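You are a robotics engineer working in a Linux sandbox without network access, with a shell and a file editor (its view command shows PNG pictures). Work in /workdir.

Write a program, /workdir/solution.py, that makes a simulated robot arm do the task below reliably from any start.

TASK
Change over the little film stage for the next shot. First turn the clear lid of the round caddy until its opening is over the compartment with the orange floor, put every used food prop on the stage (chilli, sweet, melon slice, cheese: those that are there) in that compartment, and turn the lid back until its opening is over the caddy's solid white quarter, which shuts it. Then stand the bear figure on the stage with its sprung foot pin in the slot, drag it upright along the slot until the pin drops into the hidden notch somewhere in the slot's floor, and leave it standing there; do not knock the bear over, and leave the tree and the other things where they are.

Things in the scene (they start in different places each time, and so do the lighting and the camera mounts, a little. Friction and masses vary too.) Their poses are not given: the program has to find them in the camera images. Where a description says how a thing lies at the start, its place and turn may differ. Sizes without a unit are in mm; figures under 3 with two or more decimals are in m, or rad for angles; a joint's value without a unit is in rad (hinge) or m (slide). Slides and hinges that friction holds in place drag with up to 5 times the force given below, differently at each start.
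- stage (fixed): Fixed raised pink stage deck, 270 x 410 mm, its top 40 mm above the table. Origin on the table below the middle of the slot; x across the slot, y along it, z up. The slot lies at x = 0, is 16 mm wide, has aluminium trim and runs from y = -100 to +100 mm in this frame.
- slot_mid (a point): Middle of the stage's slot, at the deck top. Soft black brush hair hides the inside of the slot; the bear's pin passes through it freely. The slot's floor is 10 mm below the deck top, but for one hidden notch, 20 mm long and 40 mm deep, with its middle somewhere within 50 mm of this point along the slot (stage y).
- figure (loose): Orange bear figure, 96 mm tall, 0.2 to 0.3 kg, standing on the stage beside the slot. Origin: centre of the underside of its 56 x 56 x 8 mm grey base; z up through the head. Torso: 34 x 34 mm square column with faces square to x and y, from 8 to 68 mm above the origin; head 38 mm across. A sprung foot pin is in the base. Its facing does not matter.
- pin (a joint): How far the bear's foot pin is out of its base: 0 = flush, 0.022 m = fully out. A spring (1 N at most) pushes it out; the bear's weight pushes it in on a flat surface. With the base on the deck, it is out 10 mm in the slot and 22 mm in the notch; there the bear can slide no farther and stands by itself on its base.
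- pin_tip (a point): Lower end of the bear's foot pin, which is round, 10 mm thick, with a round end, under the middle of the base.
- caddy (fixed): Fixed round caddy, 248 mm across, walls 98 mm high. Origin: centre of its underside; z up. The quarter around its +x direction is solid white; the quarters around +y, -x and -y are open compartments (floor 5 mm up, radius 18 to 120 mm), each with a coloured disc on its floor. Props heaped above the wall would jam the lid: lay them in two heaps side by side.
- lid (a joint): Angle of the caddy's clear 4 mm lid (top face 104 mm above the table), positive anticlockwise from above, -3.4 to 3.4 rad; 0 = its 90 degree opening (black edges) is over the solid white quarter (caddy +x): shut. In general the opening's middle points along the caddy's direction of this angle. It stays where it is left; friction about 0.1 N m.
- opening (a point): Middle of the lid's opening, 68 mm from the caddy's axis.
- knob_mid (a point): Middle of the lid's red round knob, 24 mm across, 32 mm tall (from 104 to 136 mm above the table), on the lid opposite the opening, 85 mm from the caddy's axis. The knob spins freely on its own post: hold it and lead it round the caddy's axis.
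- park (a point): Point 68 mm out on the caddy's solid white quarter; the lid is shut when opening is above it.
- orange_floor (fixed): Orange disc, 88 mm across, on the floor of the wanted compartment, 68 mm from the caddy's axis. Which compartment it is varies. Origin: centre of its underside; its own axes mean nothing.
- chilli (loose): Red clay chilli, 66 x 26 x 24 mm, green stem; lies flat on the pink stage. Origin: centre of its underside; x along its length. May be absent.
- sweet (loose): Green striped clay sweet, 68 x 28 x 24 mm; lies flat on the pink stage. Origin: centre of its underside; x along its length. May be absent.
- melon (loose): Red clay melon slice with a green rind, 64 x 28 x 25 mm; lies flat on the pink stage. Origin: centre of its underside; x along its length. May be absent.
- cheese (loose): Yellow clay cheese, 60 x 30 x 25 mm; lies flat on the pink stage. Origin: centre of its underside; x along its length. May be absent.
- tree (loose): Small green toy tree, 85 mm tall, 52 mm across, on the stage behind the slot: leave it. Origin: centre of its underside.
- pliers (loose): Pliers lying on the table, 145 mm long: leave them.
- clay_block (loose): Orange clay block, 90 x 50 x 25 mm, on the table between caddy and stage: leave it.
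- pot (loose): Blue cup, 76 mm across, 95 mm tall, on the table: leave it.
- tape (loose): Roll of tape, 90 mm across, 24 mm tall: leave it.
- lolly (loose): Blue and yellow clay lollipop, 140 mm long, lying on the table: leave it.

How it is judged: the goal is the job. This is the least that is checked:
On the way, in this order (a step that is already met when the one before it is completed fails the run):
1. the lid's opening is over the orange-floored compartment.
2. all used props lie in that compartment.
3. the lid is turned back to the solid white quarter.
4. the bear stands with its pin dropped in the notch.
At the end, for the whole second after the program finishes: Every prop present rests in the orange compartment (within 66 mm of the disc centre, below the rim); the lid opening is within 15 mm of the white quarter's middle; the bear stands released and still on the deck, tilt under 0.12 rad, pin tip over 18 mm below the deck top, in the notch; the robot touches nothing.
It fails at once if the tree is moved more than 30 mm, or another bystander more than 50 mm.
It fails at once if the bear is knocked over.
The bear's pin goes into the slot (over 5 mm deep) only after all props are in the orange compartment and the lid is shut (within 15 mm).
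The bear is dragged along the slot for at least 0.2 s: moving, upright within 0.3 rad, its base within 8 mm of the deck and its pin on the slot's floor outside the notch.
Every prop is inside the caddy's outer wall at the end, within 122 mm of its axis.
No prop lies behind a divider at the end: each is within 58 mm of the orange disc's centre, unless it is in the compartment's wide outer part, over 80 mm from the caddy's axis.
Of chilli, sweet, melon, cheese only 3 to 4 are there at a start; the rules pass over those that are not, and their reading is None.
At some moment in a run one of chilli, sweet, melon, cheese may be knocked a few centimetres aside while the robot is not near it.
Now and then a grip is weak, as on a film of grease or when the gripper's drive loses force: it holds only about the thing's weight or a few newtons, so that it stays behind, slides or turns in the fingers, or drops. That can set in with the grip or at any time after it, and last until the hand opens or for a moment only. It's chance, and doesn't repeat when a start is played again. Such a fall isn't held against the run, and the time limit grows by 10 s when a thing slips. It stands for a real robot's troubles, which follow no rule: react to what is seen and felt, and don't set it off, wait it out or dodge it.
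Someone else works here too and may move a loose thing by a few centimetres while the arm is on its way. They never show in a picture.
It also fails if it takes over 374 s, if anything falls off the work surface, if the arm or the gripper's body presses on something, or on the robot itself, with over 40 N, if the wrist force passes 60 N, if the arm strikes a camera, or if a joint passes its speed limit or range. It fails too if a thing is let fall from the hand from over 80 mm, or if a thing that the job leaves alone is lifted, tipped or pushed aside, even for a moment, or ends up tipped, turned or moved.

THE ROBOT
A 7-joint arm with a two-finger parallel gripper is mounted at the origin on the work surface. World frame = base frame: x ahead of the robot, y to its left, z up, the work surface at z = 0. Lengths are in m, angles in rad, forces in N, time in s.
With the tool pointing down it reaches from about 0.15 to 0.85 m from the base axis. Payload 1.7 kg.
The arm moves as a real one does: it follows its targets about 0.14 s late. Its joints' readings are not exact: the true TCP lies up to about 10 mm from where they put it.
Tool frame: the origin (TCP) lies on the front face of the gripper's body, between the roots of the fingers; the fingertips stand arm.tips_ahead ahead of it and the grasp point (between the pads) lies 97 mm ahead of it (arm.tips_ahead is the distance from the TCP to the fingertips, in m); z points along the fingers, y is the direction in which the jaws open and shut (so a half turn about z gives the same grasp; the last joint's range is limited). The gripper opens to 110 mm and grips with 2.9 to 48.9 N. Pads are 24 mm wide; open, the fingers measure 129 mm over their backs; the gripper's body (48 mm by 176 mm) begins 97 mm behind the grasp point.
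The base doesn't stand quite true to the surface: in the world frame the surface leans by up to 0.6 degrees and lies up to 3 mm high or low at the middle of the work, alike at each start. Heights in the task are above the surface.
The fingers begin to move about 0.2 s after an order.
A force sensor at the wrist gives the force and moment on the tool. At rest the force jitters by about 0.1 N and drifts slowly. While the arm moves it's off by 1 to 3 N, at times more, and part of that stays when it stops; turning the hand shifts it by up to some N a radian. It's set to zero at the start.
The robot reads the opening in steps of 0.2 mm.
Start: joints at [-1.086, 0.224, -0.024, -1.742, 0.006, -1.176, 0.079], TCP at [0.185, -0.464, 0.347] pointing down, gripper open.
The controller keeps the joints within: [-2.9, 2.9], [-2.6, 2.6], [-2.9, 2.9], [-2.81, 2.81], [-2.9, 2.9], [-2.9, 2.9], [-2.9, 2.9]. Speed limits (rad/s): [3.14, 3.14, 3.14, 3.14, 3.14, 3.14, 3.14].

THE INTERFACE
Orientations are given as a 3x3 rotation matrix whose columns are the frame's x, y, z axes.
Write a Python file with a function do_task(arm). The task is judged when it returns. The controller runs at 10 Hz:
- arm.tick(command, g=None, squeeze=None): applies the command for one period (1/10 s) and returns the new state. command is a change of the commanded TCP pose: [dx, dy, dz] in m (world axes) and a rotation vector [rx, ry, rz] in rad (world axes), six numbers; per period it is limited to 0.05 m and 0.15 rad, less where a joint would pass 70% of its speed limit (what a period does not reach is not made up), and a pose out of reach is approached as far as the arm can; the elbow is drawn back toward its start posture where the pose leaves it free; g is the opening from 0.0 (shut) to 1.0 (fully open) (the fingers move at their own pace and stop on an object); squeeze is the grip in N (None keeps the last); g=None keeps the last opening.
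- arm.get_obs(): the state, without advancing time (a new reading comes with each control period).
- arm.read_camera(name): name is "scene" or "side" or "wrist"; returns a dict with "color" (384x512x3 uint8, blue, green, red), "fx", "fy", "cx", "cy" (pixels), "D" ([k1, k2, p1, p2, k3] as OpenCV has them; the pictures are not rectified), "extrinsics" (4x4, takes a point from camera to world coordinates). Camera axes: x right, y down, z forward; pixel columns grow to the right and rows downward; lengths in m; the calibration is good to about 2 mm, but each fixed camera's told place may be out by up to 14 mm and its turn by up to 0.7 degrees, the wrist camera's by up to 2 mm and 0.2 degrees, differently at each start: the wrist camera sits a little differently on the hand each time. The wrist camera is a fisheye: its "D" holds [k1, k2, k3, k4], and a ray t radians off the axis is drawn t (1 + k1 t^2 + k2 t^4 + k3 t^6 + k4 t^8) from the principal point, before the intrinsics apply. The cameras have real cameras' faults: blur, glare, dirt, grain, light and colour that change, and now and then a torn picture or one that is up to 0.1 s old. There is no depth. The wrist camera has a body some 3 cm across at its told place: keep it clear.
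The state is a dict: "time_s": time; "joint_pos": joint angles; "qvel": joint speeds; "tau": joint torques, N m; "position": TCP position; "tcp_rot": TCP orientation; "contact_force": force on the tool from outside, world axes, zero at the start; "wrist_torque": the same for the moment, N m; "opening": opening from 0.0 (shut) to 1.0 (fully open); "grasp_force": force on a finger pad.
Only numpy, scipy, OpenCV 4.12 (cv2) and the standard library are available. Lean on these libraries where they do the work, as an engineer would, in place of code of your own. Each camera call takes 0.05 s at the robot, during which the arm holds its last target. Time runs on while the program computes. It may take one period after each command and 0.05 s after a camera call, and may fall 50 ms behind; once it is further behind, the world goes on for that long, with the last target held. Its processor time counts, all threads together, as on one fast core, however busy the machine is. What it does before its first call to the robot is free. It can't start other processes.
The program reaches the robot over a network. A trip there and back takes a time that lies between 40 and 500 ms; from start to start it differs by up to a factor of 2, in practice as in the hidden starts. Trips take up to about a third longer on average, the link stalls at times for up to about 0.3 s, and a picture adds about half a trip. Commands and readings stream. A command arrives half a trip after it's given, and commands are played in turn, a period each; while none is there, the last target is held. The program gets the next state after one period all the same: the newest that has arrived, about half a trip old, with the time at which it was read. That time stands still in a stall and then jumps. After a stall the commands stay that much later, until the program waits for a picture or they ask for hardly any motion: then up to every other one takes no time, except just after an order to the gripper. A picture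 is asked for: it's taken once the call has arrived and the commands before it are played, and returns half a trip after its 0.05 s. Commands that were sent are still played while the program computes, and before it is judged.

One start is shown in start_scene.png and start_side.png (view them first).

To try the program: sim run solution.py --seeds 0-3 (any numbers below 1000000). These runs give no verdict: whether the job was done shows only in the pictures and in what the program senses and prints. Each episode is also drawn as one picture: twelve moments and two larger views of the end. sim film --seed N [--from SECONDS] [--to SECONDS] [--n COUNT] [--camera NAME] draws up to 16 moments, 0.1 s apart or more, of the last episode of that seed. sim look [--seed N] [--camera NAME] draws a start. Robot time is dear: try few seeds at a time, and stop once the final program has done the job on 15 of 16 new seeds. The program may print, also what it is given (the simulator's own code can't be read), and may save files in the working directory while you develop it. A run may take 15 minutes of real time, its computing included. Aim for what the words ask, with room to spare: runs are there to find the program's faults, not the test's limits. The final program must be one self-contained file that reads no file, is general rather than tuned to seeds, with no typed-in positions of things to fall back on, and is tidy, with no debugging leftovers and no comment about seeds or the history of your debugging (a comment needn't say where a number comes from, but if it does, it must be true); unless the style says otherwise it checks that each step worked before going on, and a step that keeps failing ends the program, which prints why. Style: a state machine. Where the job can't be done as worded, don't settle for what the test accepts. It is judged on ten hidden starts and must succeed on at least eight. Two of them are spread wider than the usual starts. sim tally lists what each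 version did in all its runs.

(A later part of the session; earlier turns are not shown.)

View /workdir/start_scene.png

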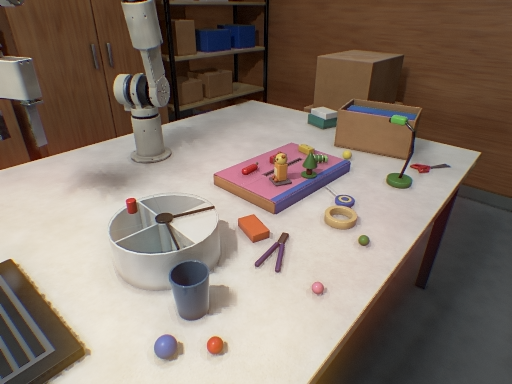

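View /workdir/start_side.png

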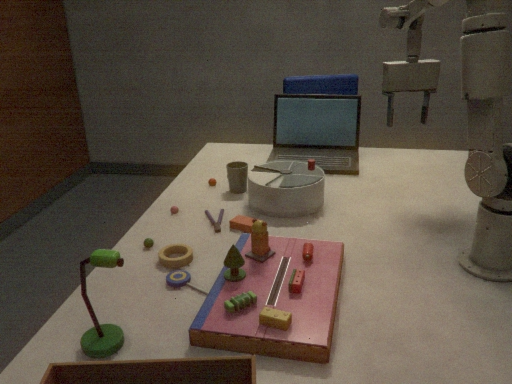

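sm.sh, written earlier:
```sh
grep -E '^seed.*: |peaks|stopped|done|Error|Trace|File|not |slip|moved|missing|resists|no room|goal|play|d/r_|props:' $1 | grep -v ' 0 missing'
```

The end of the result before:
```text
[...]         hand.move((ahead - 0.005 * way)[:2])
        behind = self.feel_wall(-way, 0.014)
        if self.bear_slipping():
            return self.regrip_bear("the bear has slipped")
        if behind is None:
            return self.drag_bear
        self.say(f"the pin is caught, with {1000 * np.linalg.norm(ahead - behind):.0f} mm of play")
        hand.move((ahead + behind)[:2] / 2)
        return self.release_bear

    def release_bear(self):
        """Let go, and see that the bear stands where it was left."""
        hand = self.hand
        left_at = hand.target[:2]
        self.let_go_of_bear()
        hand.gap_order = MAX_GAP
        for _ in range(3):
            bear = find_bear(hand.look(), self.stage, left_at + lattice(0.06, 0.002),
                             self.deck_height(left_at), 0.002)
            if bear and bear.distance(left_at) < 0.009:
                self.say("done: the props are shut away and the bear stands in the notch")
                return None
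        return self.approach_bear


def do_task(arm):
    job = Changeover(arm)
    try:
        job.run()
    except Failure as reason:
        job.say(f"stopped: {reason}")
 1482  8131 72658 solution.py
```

```bash
cd /workdir && cat p1.py
```

```bash
cd /workdir && sed -n 1,520p p2.py
```

```bash
cd /workdir && sed -n '521,$p' p2.py; cat t9.py sm.sh; sim tally
```

```text
"""Change over the film stage: clear the props into the caddy, then set the bear in the notch.

The job is a state machine (class Changeover).  Things are found with the wrist camera;
heights, the slot's walls and the notch are found by touch.  Lengths are in m, angles in rad.
"""
from collections import Counter
from dataclasses import dataclass, replace

import cv2
import numpy as np
from scipy.optimize import minimize
from scipy.spatial import KDTree

cv2.setNumThreads(1)

# Sizes of the things.
DECK_TOP = 0.040
DECK_HALF = np.array([0.135, 0.205])
SLOT_HALF_WIDTH = 0.008
SLOT_HALF_LENGTH = 0.100
CADDY_RADIUS = 0.124
LID_TOP = 0.104
FLOOR_TOP = 0.006
HUB_RADIUS = 0.020
HUB_HEIGHT = 0.004
DISC_ORBIT = 0.068
DISC_RADIUS = 0.044
KNOB_ORBIT = 0.085
KNOB_RADIUS = 0.012
KNOB_HEIGHT = 0.032
PROP_HALF = np.array([0.032, 0.014])
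PROP_HEIGHT = 0.025
BEAR_HEIGHT = 0.096
BASE_HALF = 0.028
BASE_HEIGHT = 0.008
TORSO_HALF = 0.017
HEAD_RADIUS = 0.019
TREE_RADIUS = 0.026
TREE_HEIGHT = 0.085

# Sizes of the hand.
MAX_GAP = 0.110
FINGER_THICKNESS = 0.0095
PAD_HALF = 0.012
BODY_HALF = np.array([0.024, 0.088])
CARRIAGE_HALF = np.array([0.014, 0.016])  # the block at each finger's root
CARRIAGE_DEPTH = 0.011
CAMERA_AHEAD = np.array([0.085, -0.017])  # of the fingertips, in the hand's heading frame

UP = np.array([0.0, 0.0, 1.0])


class Failure(Exception):
    """The job cannot go on."""


# ---------------------------------------------------------------------------- geometry

def wrap(angle, period=2 * np.pi):
    return (angle + period / 2) % period - period / 2


def unit(angle):
    return np.stack([np.cos(angle), np.sin(angle)], axis=-1)


def bearing(vector):
    return np.arctan2(vector[..., 1], vector[..., 0])


def at_height(xy, z):
    xy = np.asarray(xy, float)
    return np.concatenate([xy, np.full(xy.shape[:-1] + (1,), z)], axis=-1)


def circle(radius, count=24):
    return radius * unit(np.linspace(0, 2 * np.pi, count, endpoint=False))


def corners(half):
    return np.array([[1, 1], [-1, 1], [-1, -1], [1, -1]]) * half


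def lattice(half, step):
    """Points that fill a rectangle about the origin, as rows (y) by columns (x)."""
    axes = [np.linspace(-h, h, 2 * int(round(h / step)) + 1) for h in np.broadcast_to(half, 2)]
    return np.stack(np.meshgrid(*axes), axis=-1)


def box_distance(points, half):
    """Signed distance from points to a rectangle about the origin."""
    excess = np.abs(points) - half
    return np.linalg.norm(np.maximum(excess, 0), axis=-1) + np.minimum(excess.max(axis=-1), 0)


@dataclass
class Pose:
    """A place, a heading and the height of the surface that a thing stands on."""
    xy: np.ndarray
    yaw: float = 0.0
    z: float = 0.0

    def axes(self):
        return np.array([unit(self.yaw), unit(self.yaw + np.pi / 2)])

    def world(self, local):
        return self.xy + np.asarray(local) @ self.axes()

    def local(self, world):
        return (np.asarray(world) - self.xy) @ self.axes().T

    def solid(self, *levels):
        """World points of outlines given as (outline, height above the surface)."""
        return np.vstack([at_height(self.world(outline), self.z + up) for outline, up in levels])

    def distance(self, xy):
        return float(np.linalg.norm(self.xy - xy))


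@dataclass
class Prop(Pose):
    colour: str = ""
    area: float = 0.0
    score: float = 0.0


def refine(score, pose, reach, turn):
    """The nearby pose with the highest score, and that score."""
    def moved(v):
        return replace(pose, xy=pose.xy + reach * v[:2], yaw=pose.yaw + turn * v[2])

    simplex = np.vstack([np.full(3, -0.25), np.eye(3) - 0.25])
    best = minimize(lambda v: -score(moved(v)), np.zeros(3), method="Nelder-Mead",
                    options=dict(initial_simplex=simplex, xatol=0.04, fatol=1.0, maxfev=100))
    return moved(best.x), -best.fun


# ---------------------------------------------------------------------------- pictures

class View:
    """A white-balanced wrist picture with its camera model and colour classes."""

    def __init__(self, shot, hand, gap, finger_length, white):
        self.matrix = np.array([[shot["fx"], 0, shot["cx"]], [0, shot["fy"], shot["cy"]], [0, 0, 1]])
        self.distortion = np.asarray(shot["D"], float)
        self.rotation, self.origin = shot["extrinsics"][:3, :3], shot["extrinsics"][:3, 3]
        image = cv2.GaussianBlur(shot["color"].astype(np.float32), (0, 0), 0.8) + 1
        self.shape = image.shape[:2]
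        self.clear = 1 - self._hand_mask(hand, gap, finger_length)
        self.white = self._balance(image, white)
        image = (image / self.white).astype(np.float32)
        self.shade = np.log(image.mean(axis=2))
        self.tint = image / image.mean(axis=2, keepdims=True)
        self._classify(image)

    def _hand_mask(self, hand, gap, length):
        parts = []
        for side in (-1, 1):
            finger = corners([PAD_HALF, FINGER_THICKNESS / 2]) + [0, side * (gap + FINGER_THICKNESS) / 2]
            carriage = corners(CARRIAGE_HALF) + [0, side * (gap / 2 + CARRIAGE_HALF[1])]
            parts.append(hand.solid(*[(finger, up) for up in np.linspace(0, length, 5)]))
            parts.append(hand.solid((carriage, length - CARRIAGE_DEPTH), (carriage, length)))
        mask = self.silhouette(parts, grow=3)
        edge = np.linspace([BODY_HALF[0], BODY_HALF[1]], [BODY_HALF[0], -BODY_HALF[1]], 15)
        columns, rows = self.project(hand.solid((edge, length))).T
        body_from = np.interp(np.arange(self.shape[1]), columns, rows) - 8
        mask[np.arange(self.shape[0])[:, None] > body_from] = 1
        return mask

    def _balance(self, image, white):
        """Colour of the table, or the last one known if too little of it shows."""
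        pixels = image[::4, ::4][self.clear[::4, ::4] > 0]
        pixels = pixels[pixels.sum(axis=1) > np.percentile(pixels.sum(axis=1), 30)]
        for tolerance in (0.25, 0.12, 0.08) if white is None else (0.12, 0.08):
            scaled = pixels if white is None else pixels / white
            neutral = np.ptp(scaled, axis=1) < tolerance * scaled.max(axis=1)
            if white is None or neutral.mean() > 0.25:
                white = np.median(pixels[neutral], axis=0)
        return white

    def _classify(self, image):
        hue, saturation, value = cv2.split(cv2.cvtColor(image, cv2.COLOR_BGR2HSV))
        hue = np.where(hue > 280, hue - 360, hue)
        rosy = (hue < -12) & (saturation > 0.2) & (self.clear > 0)
        red_from = max(np.median(hue[rosy]) / 2 + 2, -12) if rosy.sum() > 2000 else -12

        def band(low, high, least, chroma=0.07):
            inside = (hue >= low) & (hue < high) & (saturation > least) & (saturation * value > chroma)
            return inside.astype(np.float32) * self.clear

        # In dim light the camera smears the deck's colour into dark things, so those are set apart.
        around = cv2.blur(value * self.clear, (71, 71)) / np.maximum(cv2.blur(self.clear, (71, 71)), 1e-3)
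        lit = value > 0.6 * around
        self.pink = band(-70, red_from, 0.12)
        self.red = band(red_from, 11, 0.3, 0.15) * lit
        self.orange = band(11, 36, 0.25)
        self.yellow = band(36, 70, 0.25, 0.12) * lit
        self.green = band(70, 165, 0.14, 0.04)
        self.foliage = self.green + band(30, 70, 0.14, 0.04) * ~lit
        self.warm = band(5, 70, 0.25)
        self.blue = band(200, 250, 0.35)
        self.discs = self.orange + band(150, 195, 0.25) + band(245, 280, 0.2)
        self.coloured = band(-80, 280, 0.32)

    def project(self, points):
        local = (np.reshape(points, (-1, 1, 3)) - self.origin) @ self.rotation
        local[..., 2] = np.maximum(local[..., 2], 1e-3)
        pixels = cv2.fisheye.distortPoints(local[..., :2] / local[..., 2:], self.matrix, self.distortion)
        return pixels.reshape(np.shape(points)[:-1] + (2,))

    def lift(self, pixels, z):
        """Where the rays through the pixels meet the level plane at height z."""
        flat = cv2.fisheye.undistortPoints(np.reshape(pixels, (-1, 1, 2)).astype(float),
                                           self.matrix, self.distortion)
        rays = at_height(flat[:, 0], 1.0) @ self.rotation.T
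        return self.origin[:2] + rays[:, :2] * (z - self.origin[2]) / np.minimum(rays[:, 2:], -0.05)

    def sample(self, xy, z, *layers):
        """The layers' values at a 2-D array of places on the plane at height z; 0 off the picture."""
        pixels = self.project(at_height(xy, z)).astype(np.float32)
        return [cv2.remap(layer, pixels, None, cv2.INTER_LINEAR) for layer in layers]

    def silhouette(self, parts, grow=0):
        """Mask of convex parts, each given by world points."""
        mask = np.zeros(self.shape, np.uint8)
        for part in parts:
            hull = cv2.convexHull((self.project(part) * 16).astype(np.int32))
            cv2.fillConvexPoly(mask, hull, 255, cv2.LINE_AA, 4)
        if grow:
            mask = cv2.dilate(mask, cv2.getStructuringElement(cv2.MORPH_ELLIPSE, (2 * grow + 1,) * 2))
        return mask.astype(np.float32) / 255


def is_torn(image):
    """Whether the picture jumps between two rows far more than between their neighbours."""
    jumps = (np.diff(cv2.blur(image.astype(np.float32), (5, 1)), axis=0) ** 2).mean(axis=(1, 2)) + 0.01
    return (jumps[2:-2] / np.maximum.reduce([jumps[:-4], jumps[1:-3], jumps[3:-1], jumps[4:]])).max() > 7


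def image_shift(before, after, mask):
    """By how many pixels what is under the mask has moved from one picture to the other."""
    reach = 14
    x, y, width, height = cv2.boundingRect(mask.astype(np.uint8))
    padded = cv2.copyMakeBorder(after.tint, reach, reach, reach, reach, cv2.BORDER_REPLICATE)
    window = np.s_[y:y + height, x:x + width]
    match = cv2.matchTemplate(padded[y:y + height + 2 * reach, x:x + width + 2 * reach], before.tint[window],
                              cv2.TM_CCOEFF_NORMED, mask=mask[window].astype(np.float32))
    return float(np.linalg.norm(np.subtract(peak(np.nan_to_num(match)), reach)))


def ring_mean(chart, step, outer, inner=-1.0):
    """Mean of a top-down chart over a disc or ring about each cell."""
    radius = np.linalg.norm(lattice(np.ceil(outer / step) * step, step), axis=-1)
    kernel = ((radius <= outer) & (radius > inner)).astype(np.float32)
    return cv2.filter2D(chart, -1, kernel / kernel.sum(), borderType=cv2.BORDER_CONSTANT)


def peak(chart):
    return np.unravel_index(np.argmax(chart), chart.shape)


# ---------------------------------------------------------------------------- the caddy

def find_hub(view, around, reach):
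    """The lid's dark round hub within reach of a guess, or None."""
    rings = np.array([circle(HUB_RADIUS + offset, 36) for offset in (-0.003, -0.001, 0.001, 0.003)])

    def contrast(pose):
        shade, = view.sample(pose.xy + rings, around.z + HUB_HEIGHT, view.shade)
        return np.sqrt(np.clip(shade[2:].mean(axis=0) - shade[:2].mean(axis=0), 0.01, 1.0)).mean()

    start = max((replace(around, xy=xy) for xy in around.xy + lattice(reach, 0.003).reshape(-1, 2)), key=contrast)
    hub, score = refine(contrast, start, 0.003, 0.0)
    return hub if score > 0.36 and hub.distance(around.xy) < reach + 0.002 else None


def lid_direction(view, hub):
    """The opening's direction, the contrast of its two black edges, and how red the knob's place is."""
    count = 720
    angles = np.linspace(0, 2 * np.pi, count, endpoint=False)
    spokes = hub.xy + np.linspace(0.035, 0.115, 17)[:, None, None] * unit(angles)
    across = 0.007 * unit(angles + np.pi / 2)
    middle, seen = view.sample(spokes, hub.z, view.shade, view.clear)
    left, right = (view.sample(spokes + side * across, hub.z, view.shade)[0] for side in (-1, 1))
    depth = np.clip(np.minimum(left, right) - middle, 0, None) * (seen > 0.99)
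    edges = np.sqrt(depth.sum(axis=0) / np.maximum((seen > 0.99).sum(axis=0), 5))
    spots = hub.xy - KNOB_ORBIT * unit(angles) + circle(0.008, 8)[:, None]
    knob = view.sample(spots, hub.z + KNOB_HEIGHT / 2, view.red)[0].mean(axis=0)
    pair = np.roll(edges, count // 8) * np.roll(edges, -count // 8)
    pair = np.mean([np.roll(pair, shift) for shift in range(-2, 3)], axis=0)
    near = np.abs(wrap(angles - angles[np.argmax(pair * (0.3 + knob))])) < 0.06
    best = np.argmax(pair * near)
    return wrap(angles[best]), np.sqrt(pair[best]), knob[best]


def find_lid(view, around, reach):
    """The lid's pose (axis, direction of the opening, top face) near a guess of its axis, or None."""
    lid = find_hub(view, around, reach)
    if not lid:
        return None
    lid.yaw, edges, knob = lid_direction(view, lid)
    return lid if edges * min(1.0, 0.7 + knob) > 0.2 else None


def search_lid(view, around, reach):
    """The lid's pose anywhere within reach: a dark spot amid coloured discs, with two black edges."""
    step = 0.003
    places = around.xy + lattice(reach, step)
    shade, seen, pink, discs = view.sample(places, around.z + HUB_HEIGHT,
                                           view.shade * view.clear, view.clear, view.pink, view.discs)
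    rim_seen = ring_mean(seen, step, 0.036, 0.025)
    rim = ring_mean(shade, step, 0.036, 0.025) / np.maximum(rim_seen, 0.1)
    setting = np.minimum(10 * ring_mean(discs, step, 0.1, 0.025), 1) * (ring_mean(pink, step, 0.1) < 0.1)
    darkness = (rim - ring_mean(shade, step, 0.017)) * (rim_seen > 0.8) * setting
    best, best_score = None, 0.25
    for _ in range(8):
        index = peak(darkness)
        darkness[np.linalg.norm(places - places[index], axis=-1) < 0.04] = 0
        lid = replace(around, xy=places[index])
        lid.yaw, edges, knob = lid_direction(view, lid)
        score = edges * min(1.0, 0.5 * setting[index] + 2 * knob)
        if score > best_score:
            best, best_score = lid, score
    return best


def find_compartments(view, lid):
    """Directions of the white quarter and of the orange compartment, or None."""
    floor = lid.z - LID_TOP + FLOOR_TOP
    quarters = np.array([1, 2, 3]) * np.pi / 2
    discs = DISC_ORBIT * unit(quarters)[:, None]

    def contrast(pose, width):
        (inner, seen), (outer, also) = (
            view.sample(pose.world(discs + circle(DISC_RADIUS + offset, 48)), floor, view.tint, view.clear)
            for offset in (-width, width))
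        return (np.minimum(np.linalg.norm(inner - outer, axis=-1), 0.25) * seen * also).mean()

    caddy = max((Pose(lid.xy, yaw) for yaw in np.linspace(-np.pi, np.pi, 120)),
                key=lambda pose: contrast(pose, 0.008))
    for width in (0.005, 0.0025):
        caddy, score = refine(lambda pose: contrast(pose, width), caddy, 0.003, 0.04)
    orange = view.sample(caddy.world(discs + circle(0.025)), floor, view.orange)[0].mean(axis=1)
    second, first = np.sort(orange)[-2:]
    if score < 0.05 or first < 0.4 or second > first / 2:
        return None
    return caddy.yaw, wrap(caddy.yaw + quarters[np.argmax(orange)])


def knob_pose(lid):
    return Pose(lid.world([-KNOB_ORBIT, 0]), lid.yaw, lid.z)


def knob_parts(lid):
    return [knob_pose(lid).solid((circle(KNOB_RADIUS), 0), (circle(KNOB_RADIUS), KNOB_HEIGHT))]


# ---------------------------------------------------------------------------- the stage

def find_deck(view, z):
    """The deck's rough pose from its outline, or None."""
    deck = cv2.morphologyEx((view.pink + view.blue).astype(np.uint8), cv2.MORPH_OPEN, np.ones((5, 5)))
    _, labels = cv2.connectedComponents(deck)
    pinkness = np.bincount(labels.ravel(), view.pink.ravel() * deck.ravel())
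    if pinkness.max() < 3000:
        return None
    rows, columns = np.nonzero(labels == np.argmax(pinkness))
    centre, size, degrees = cv2.minAreaRect(view.lift(np.c_[columns, rows][::5], z).astype(np.float32))
    yaw = np.radians(degrees) + (np.pi / 2 if size[0] > size[1] else 0)
    return Pose(np.array(centre), wrap(yaw, np.pi), z)


def fit_slot(view, stage, mask, reach):
    """The stage's pose from the edges of its dark slot, within reach of a guess, or None."""
    side = np.c_[np.full(24, SLOT_HALF_WIDTH), np.linspace(-0.095, 0.095, 24)]
    end = np.c_[np.linspace(-0.004, 0.004, 3), np.full(3, SLOT_HALF_LENGTH)]
    edge = np.vstack([side, -side, end, -end])
    outward = np.repeat([[1, 0], [-1, 0], [0, 1], [0, -1]], [24, 24, 3, 3], axis=0)

    def contrast(pose, widths):
        steps = np.array(widths)[:, None, None] * outward
        shade, seen = view.sample(pose.world(np.vstack([edge - steps, edge + steps])), pose.z, view.shade, mask)
        count = len(widths)
        rise = np.clip(shade[count:] - shade[:count], -0.7, 0.7) * seen[count:] * seen[:count]
        return rise.mean() - 0.3 * pose.distance(stage.xy)

    guesses = [Pose(stage.world([x, 0]), stage.yaw + turn, stage.z)
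               for x in np.arange(-reach, reach + 1e-4, 0.003) for turn in np.linspace(-3, 3, 7) * reach]
    best = max(guesses, key=lambda pose: contrast(pose, (0.005,)))
    best = max((replace(best, xy=best.world([0, y])) for y in np.arange(-reach, reach + 1e-4, 0.003)),
               key=lambda pose: contrast(pose, (0.005,)))
    best, score = refine(lambda pose: contrast(pose, (0.0015, 0.003, 0.005)), best, 0.002, 0.01)
    return best if score > 0.1 else None


def tree_parts(tree):
    return [tree.solid((circle(TREE_RADIUS), 0), (circle(TREE_RADIUS), 0.03), (circle(0.003), TREE_HEIGHT))]


def find_tree(view, places, z, step):
    """The tree among the places, or None."""
    foliage, green, deck = view.sample(places, z + 0.02, view.foliage, view.green, view.pink + view.blue)
    score = (ring_mean(foliage, step, 0.025) - ring_mean(deck, step, 0.025)) * (ring_mean(green, step, 0.025) > 0.1)
    return Pose(places[peak(score)], 0.0, z) if score.max() > 0.62 else None


def bear_parts(bear):
    """Base, torso and head."""
    base, torso = corners(BASE_HALF), corners(TORSO_HALF)
    head = [(circle(HEAD_RADIUS * np.cos(angle), 12), BEAR_HEIGHT - HEAD_RADIUS * (1 - np.sin(angle)))
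            for angle in np.linspace(-1.2, 1.2, 5)]
    return [bear.solid((base, 0), (base, BASE_HEIGHT)), bear.solid((torso, BASE_HEIGHT), (torso, 0.068)),
            bear.solid(*head)]


def find_bear(view, stage, places, z, step):
    """The upright bear among those of the places that are on the deck, or None."""
    head, yellow = view.sample(places, z + BEAR_HEIGHT - HEAD_RADIUS, view.warm, view.warm * (1 - view.orange))
    torso, orange = view.sample(places, z + 0.04, view.warm, view.orange)
    score = (ring_mean(head, step, HEAD_RADIUS) * ring_mean(torso, step, TORSO_HALF + 0.003)
             * np.minimum(ring_mean(yellow, step, HEAD_RADIUS) / 0.25, 1)
             * np.minimum(ring_mean(cv2.erode(orange, np.ones((2, 2))), step, 0.025) / 0.15, 1)
             * (box_distance(stage.local(places), DECK_HALF) < 0))
    if score.max() < 0.2:
        return None
    return fit_bear(view, Pose(places[peak(score)], 0.0, z))


def fit_bear(view, bear):
    """Fit the bear's body and the edges of its base to the picture; None if the match is poor."""
    body = cv2.GaussianBlur(2 * np.maximum(view.warm, view.red / 2) - view.clear, (0, 0), 1.0)
    colour = np.dstack([view.tint, 0.5 * view.shade])
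    outline = corners(BASE_HALF)
    edge = np.array([np.linspace(a, b, 12)[1:-1] for a, b in zip(outline, np.roll(outline, -1, axis=0))])
    outward = 0.002 * unit(np.pi / 2 * np.arange(1, 5))[:, None]
    uncovered = view.clear * (1 - cv2.dilate(view.warm, np.ones((3, 3))))

    def filled(pose):
        front = view.silhouette(bear_parts(pose)[1:])
        return float(np.vdot(front, body) / max(np.vdot(front, view.clear), 0.5 * front.sum(), 1))

    def edged(pose):
        inner, seen = view.sample(pose.world(edge - outward), pose.z + 0.006, colour, uncovered)
        outer, = view.sample(pose.world(edge + outward), pose.z + 0.006, colour)
        return float((np.minimum(np.linalg.norm(inner - outer, axis=-1), 0.4) * seen).mean())

    def match(pose):
        return filled(pose) + 4 * edged(pose)

    bear, _ = refine(filled, bear, 0.004, 0.0)
    starts = sorted((replace(bear, yaw=yaw) for yaw in np.linspace(0, np.pi / 2, 12, endpoint=False)), key=match)[-2:]
    bear, _ = max((refine(match, start, 0.003, 0.1) for start in starts), key=lambda fit: fit[1])
    return bear if filled(bear) > 0.5 else None


def find_props(view, around, half, mask, least=0.45):
    """The props on a level surface, in a rectangle about a pose; mask says which pixels count.

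    The cheese and the sweet are taken out first by their own colours, which parts them from a
    neighbour that they touch.  What is left is searched for props of any mix of the colours.
    """
    step = 0.002
    local = lattice(np.round(np.asarray(half) / step) * step, step)
    places = around.world(local)
    red, yellow, green = view.sample(places, around.z + PROP_HEIGHT / 2,
                                     view.red * mask, view.yellow * mask, view.green * mask)
    turns = np.linspace(0, np.pi, 12, endpoint=False)
    outside = [box_distance(Pose(np.zeros(2), turn).local(lattice(0.042, step)), PROP_HALF) for turn in turns]
    cores = [distance < -0.002 for distance in outside]
    borders = [(distance > 0.003) & (distance < 0.008) for distance in outside]
    body = lattice(PROP_HALF + [0, 0.002], 0.003)

    def means(chart, kernels):
        return np.array([cv2.filter2D(chart, -1, (kernel / kernel.sum()).astype(np.float32),
                                      borderType=cv2.BORDER_CONSTANT) for kernel in kernels])

    def take(clay, foreign, threshold):
        scores = means(clay, cores) - means(0.6 * clay + foreign, borders)
        blurred = cv2.GaussianBlur(clay, (0, 0), 1.5)

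        def covered(pose):
            cells = (around.local(pose.world(body)) - local[0, 0]) / step
            return cv2.remap(blurred, cells.astype(np.float32), None, cv2.INTER_LINEAR).mean()

        while scores.max() > threshold:
            index = peak(scores)
            prop = Prop(places[index[1:]], around.yaw + turns[index[0]], around.z, score=scores[index])
            prop, _ = refine(covered, prop, 0.003, 0.12)
            for _ in range(2):
                own = (box_distance(prop.local(places), PROP_HALF) < 0.006) & (clay > 0.5)
                prop.xy = places[own].mean(axis=0) if own.any() else prop.xy
            prop.area = own.sum() * step ** 2
            # Red counts double, as the melon's rind can be the larger part of what shows.
            shares = dict(red=2 * red[own].sum(), yellow=yellow[own].sum(), green=green[own].sum())
            prop.colour = max(shares, key=shares.get)
            near = box_distance(prop.local(places), PROP_HALF) < 0.008
            scores[:, near] = scores[:, index[1], index[2]] = 0
            for chart in (red, yellow, green):
                chart[near & (clay > 0)] = 0
            yield prop

    props = list(take(yellow.copy(), 0, 0.65))
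    props += take(green + yellow, 1.5 * red, 0.65)
    props += take(red + yellow + green, 0, least)
    return sorted(props, key=lambda prop: -prop.score)
```

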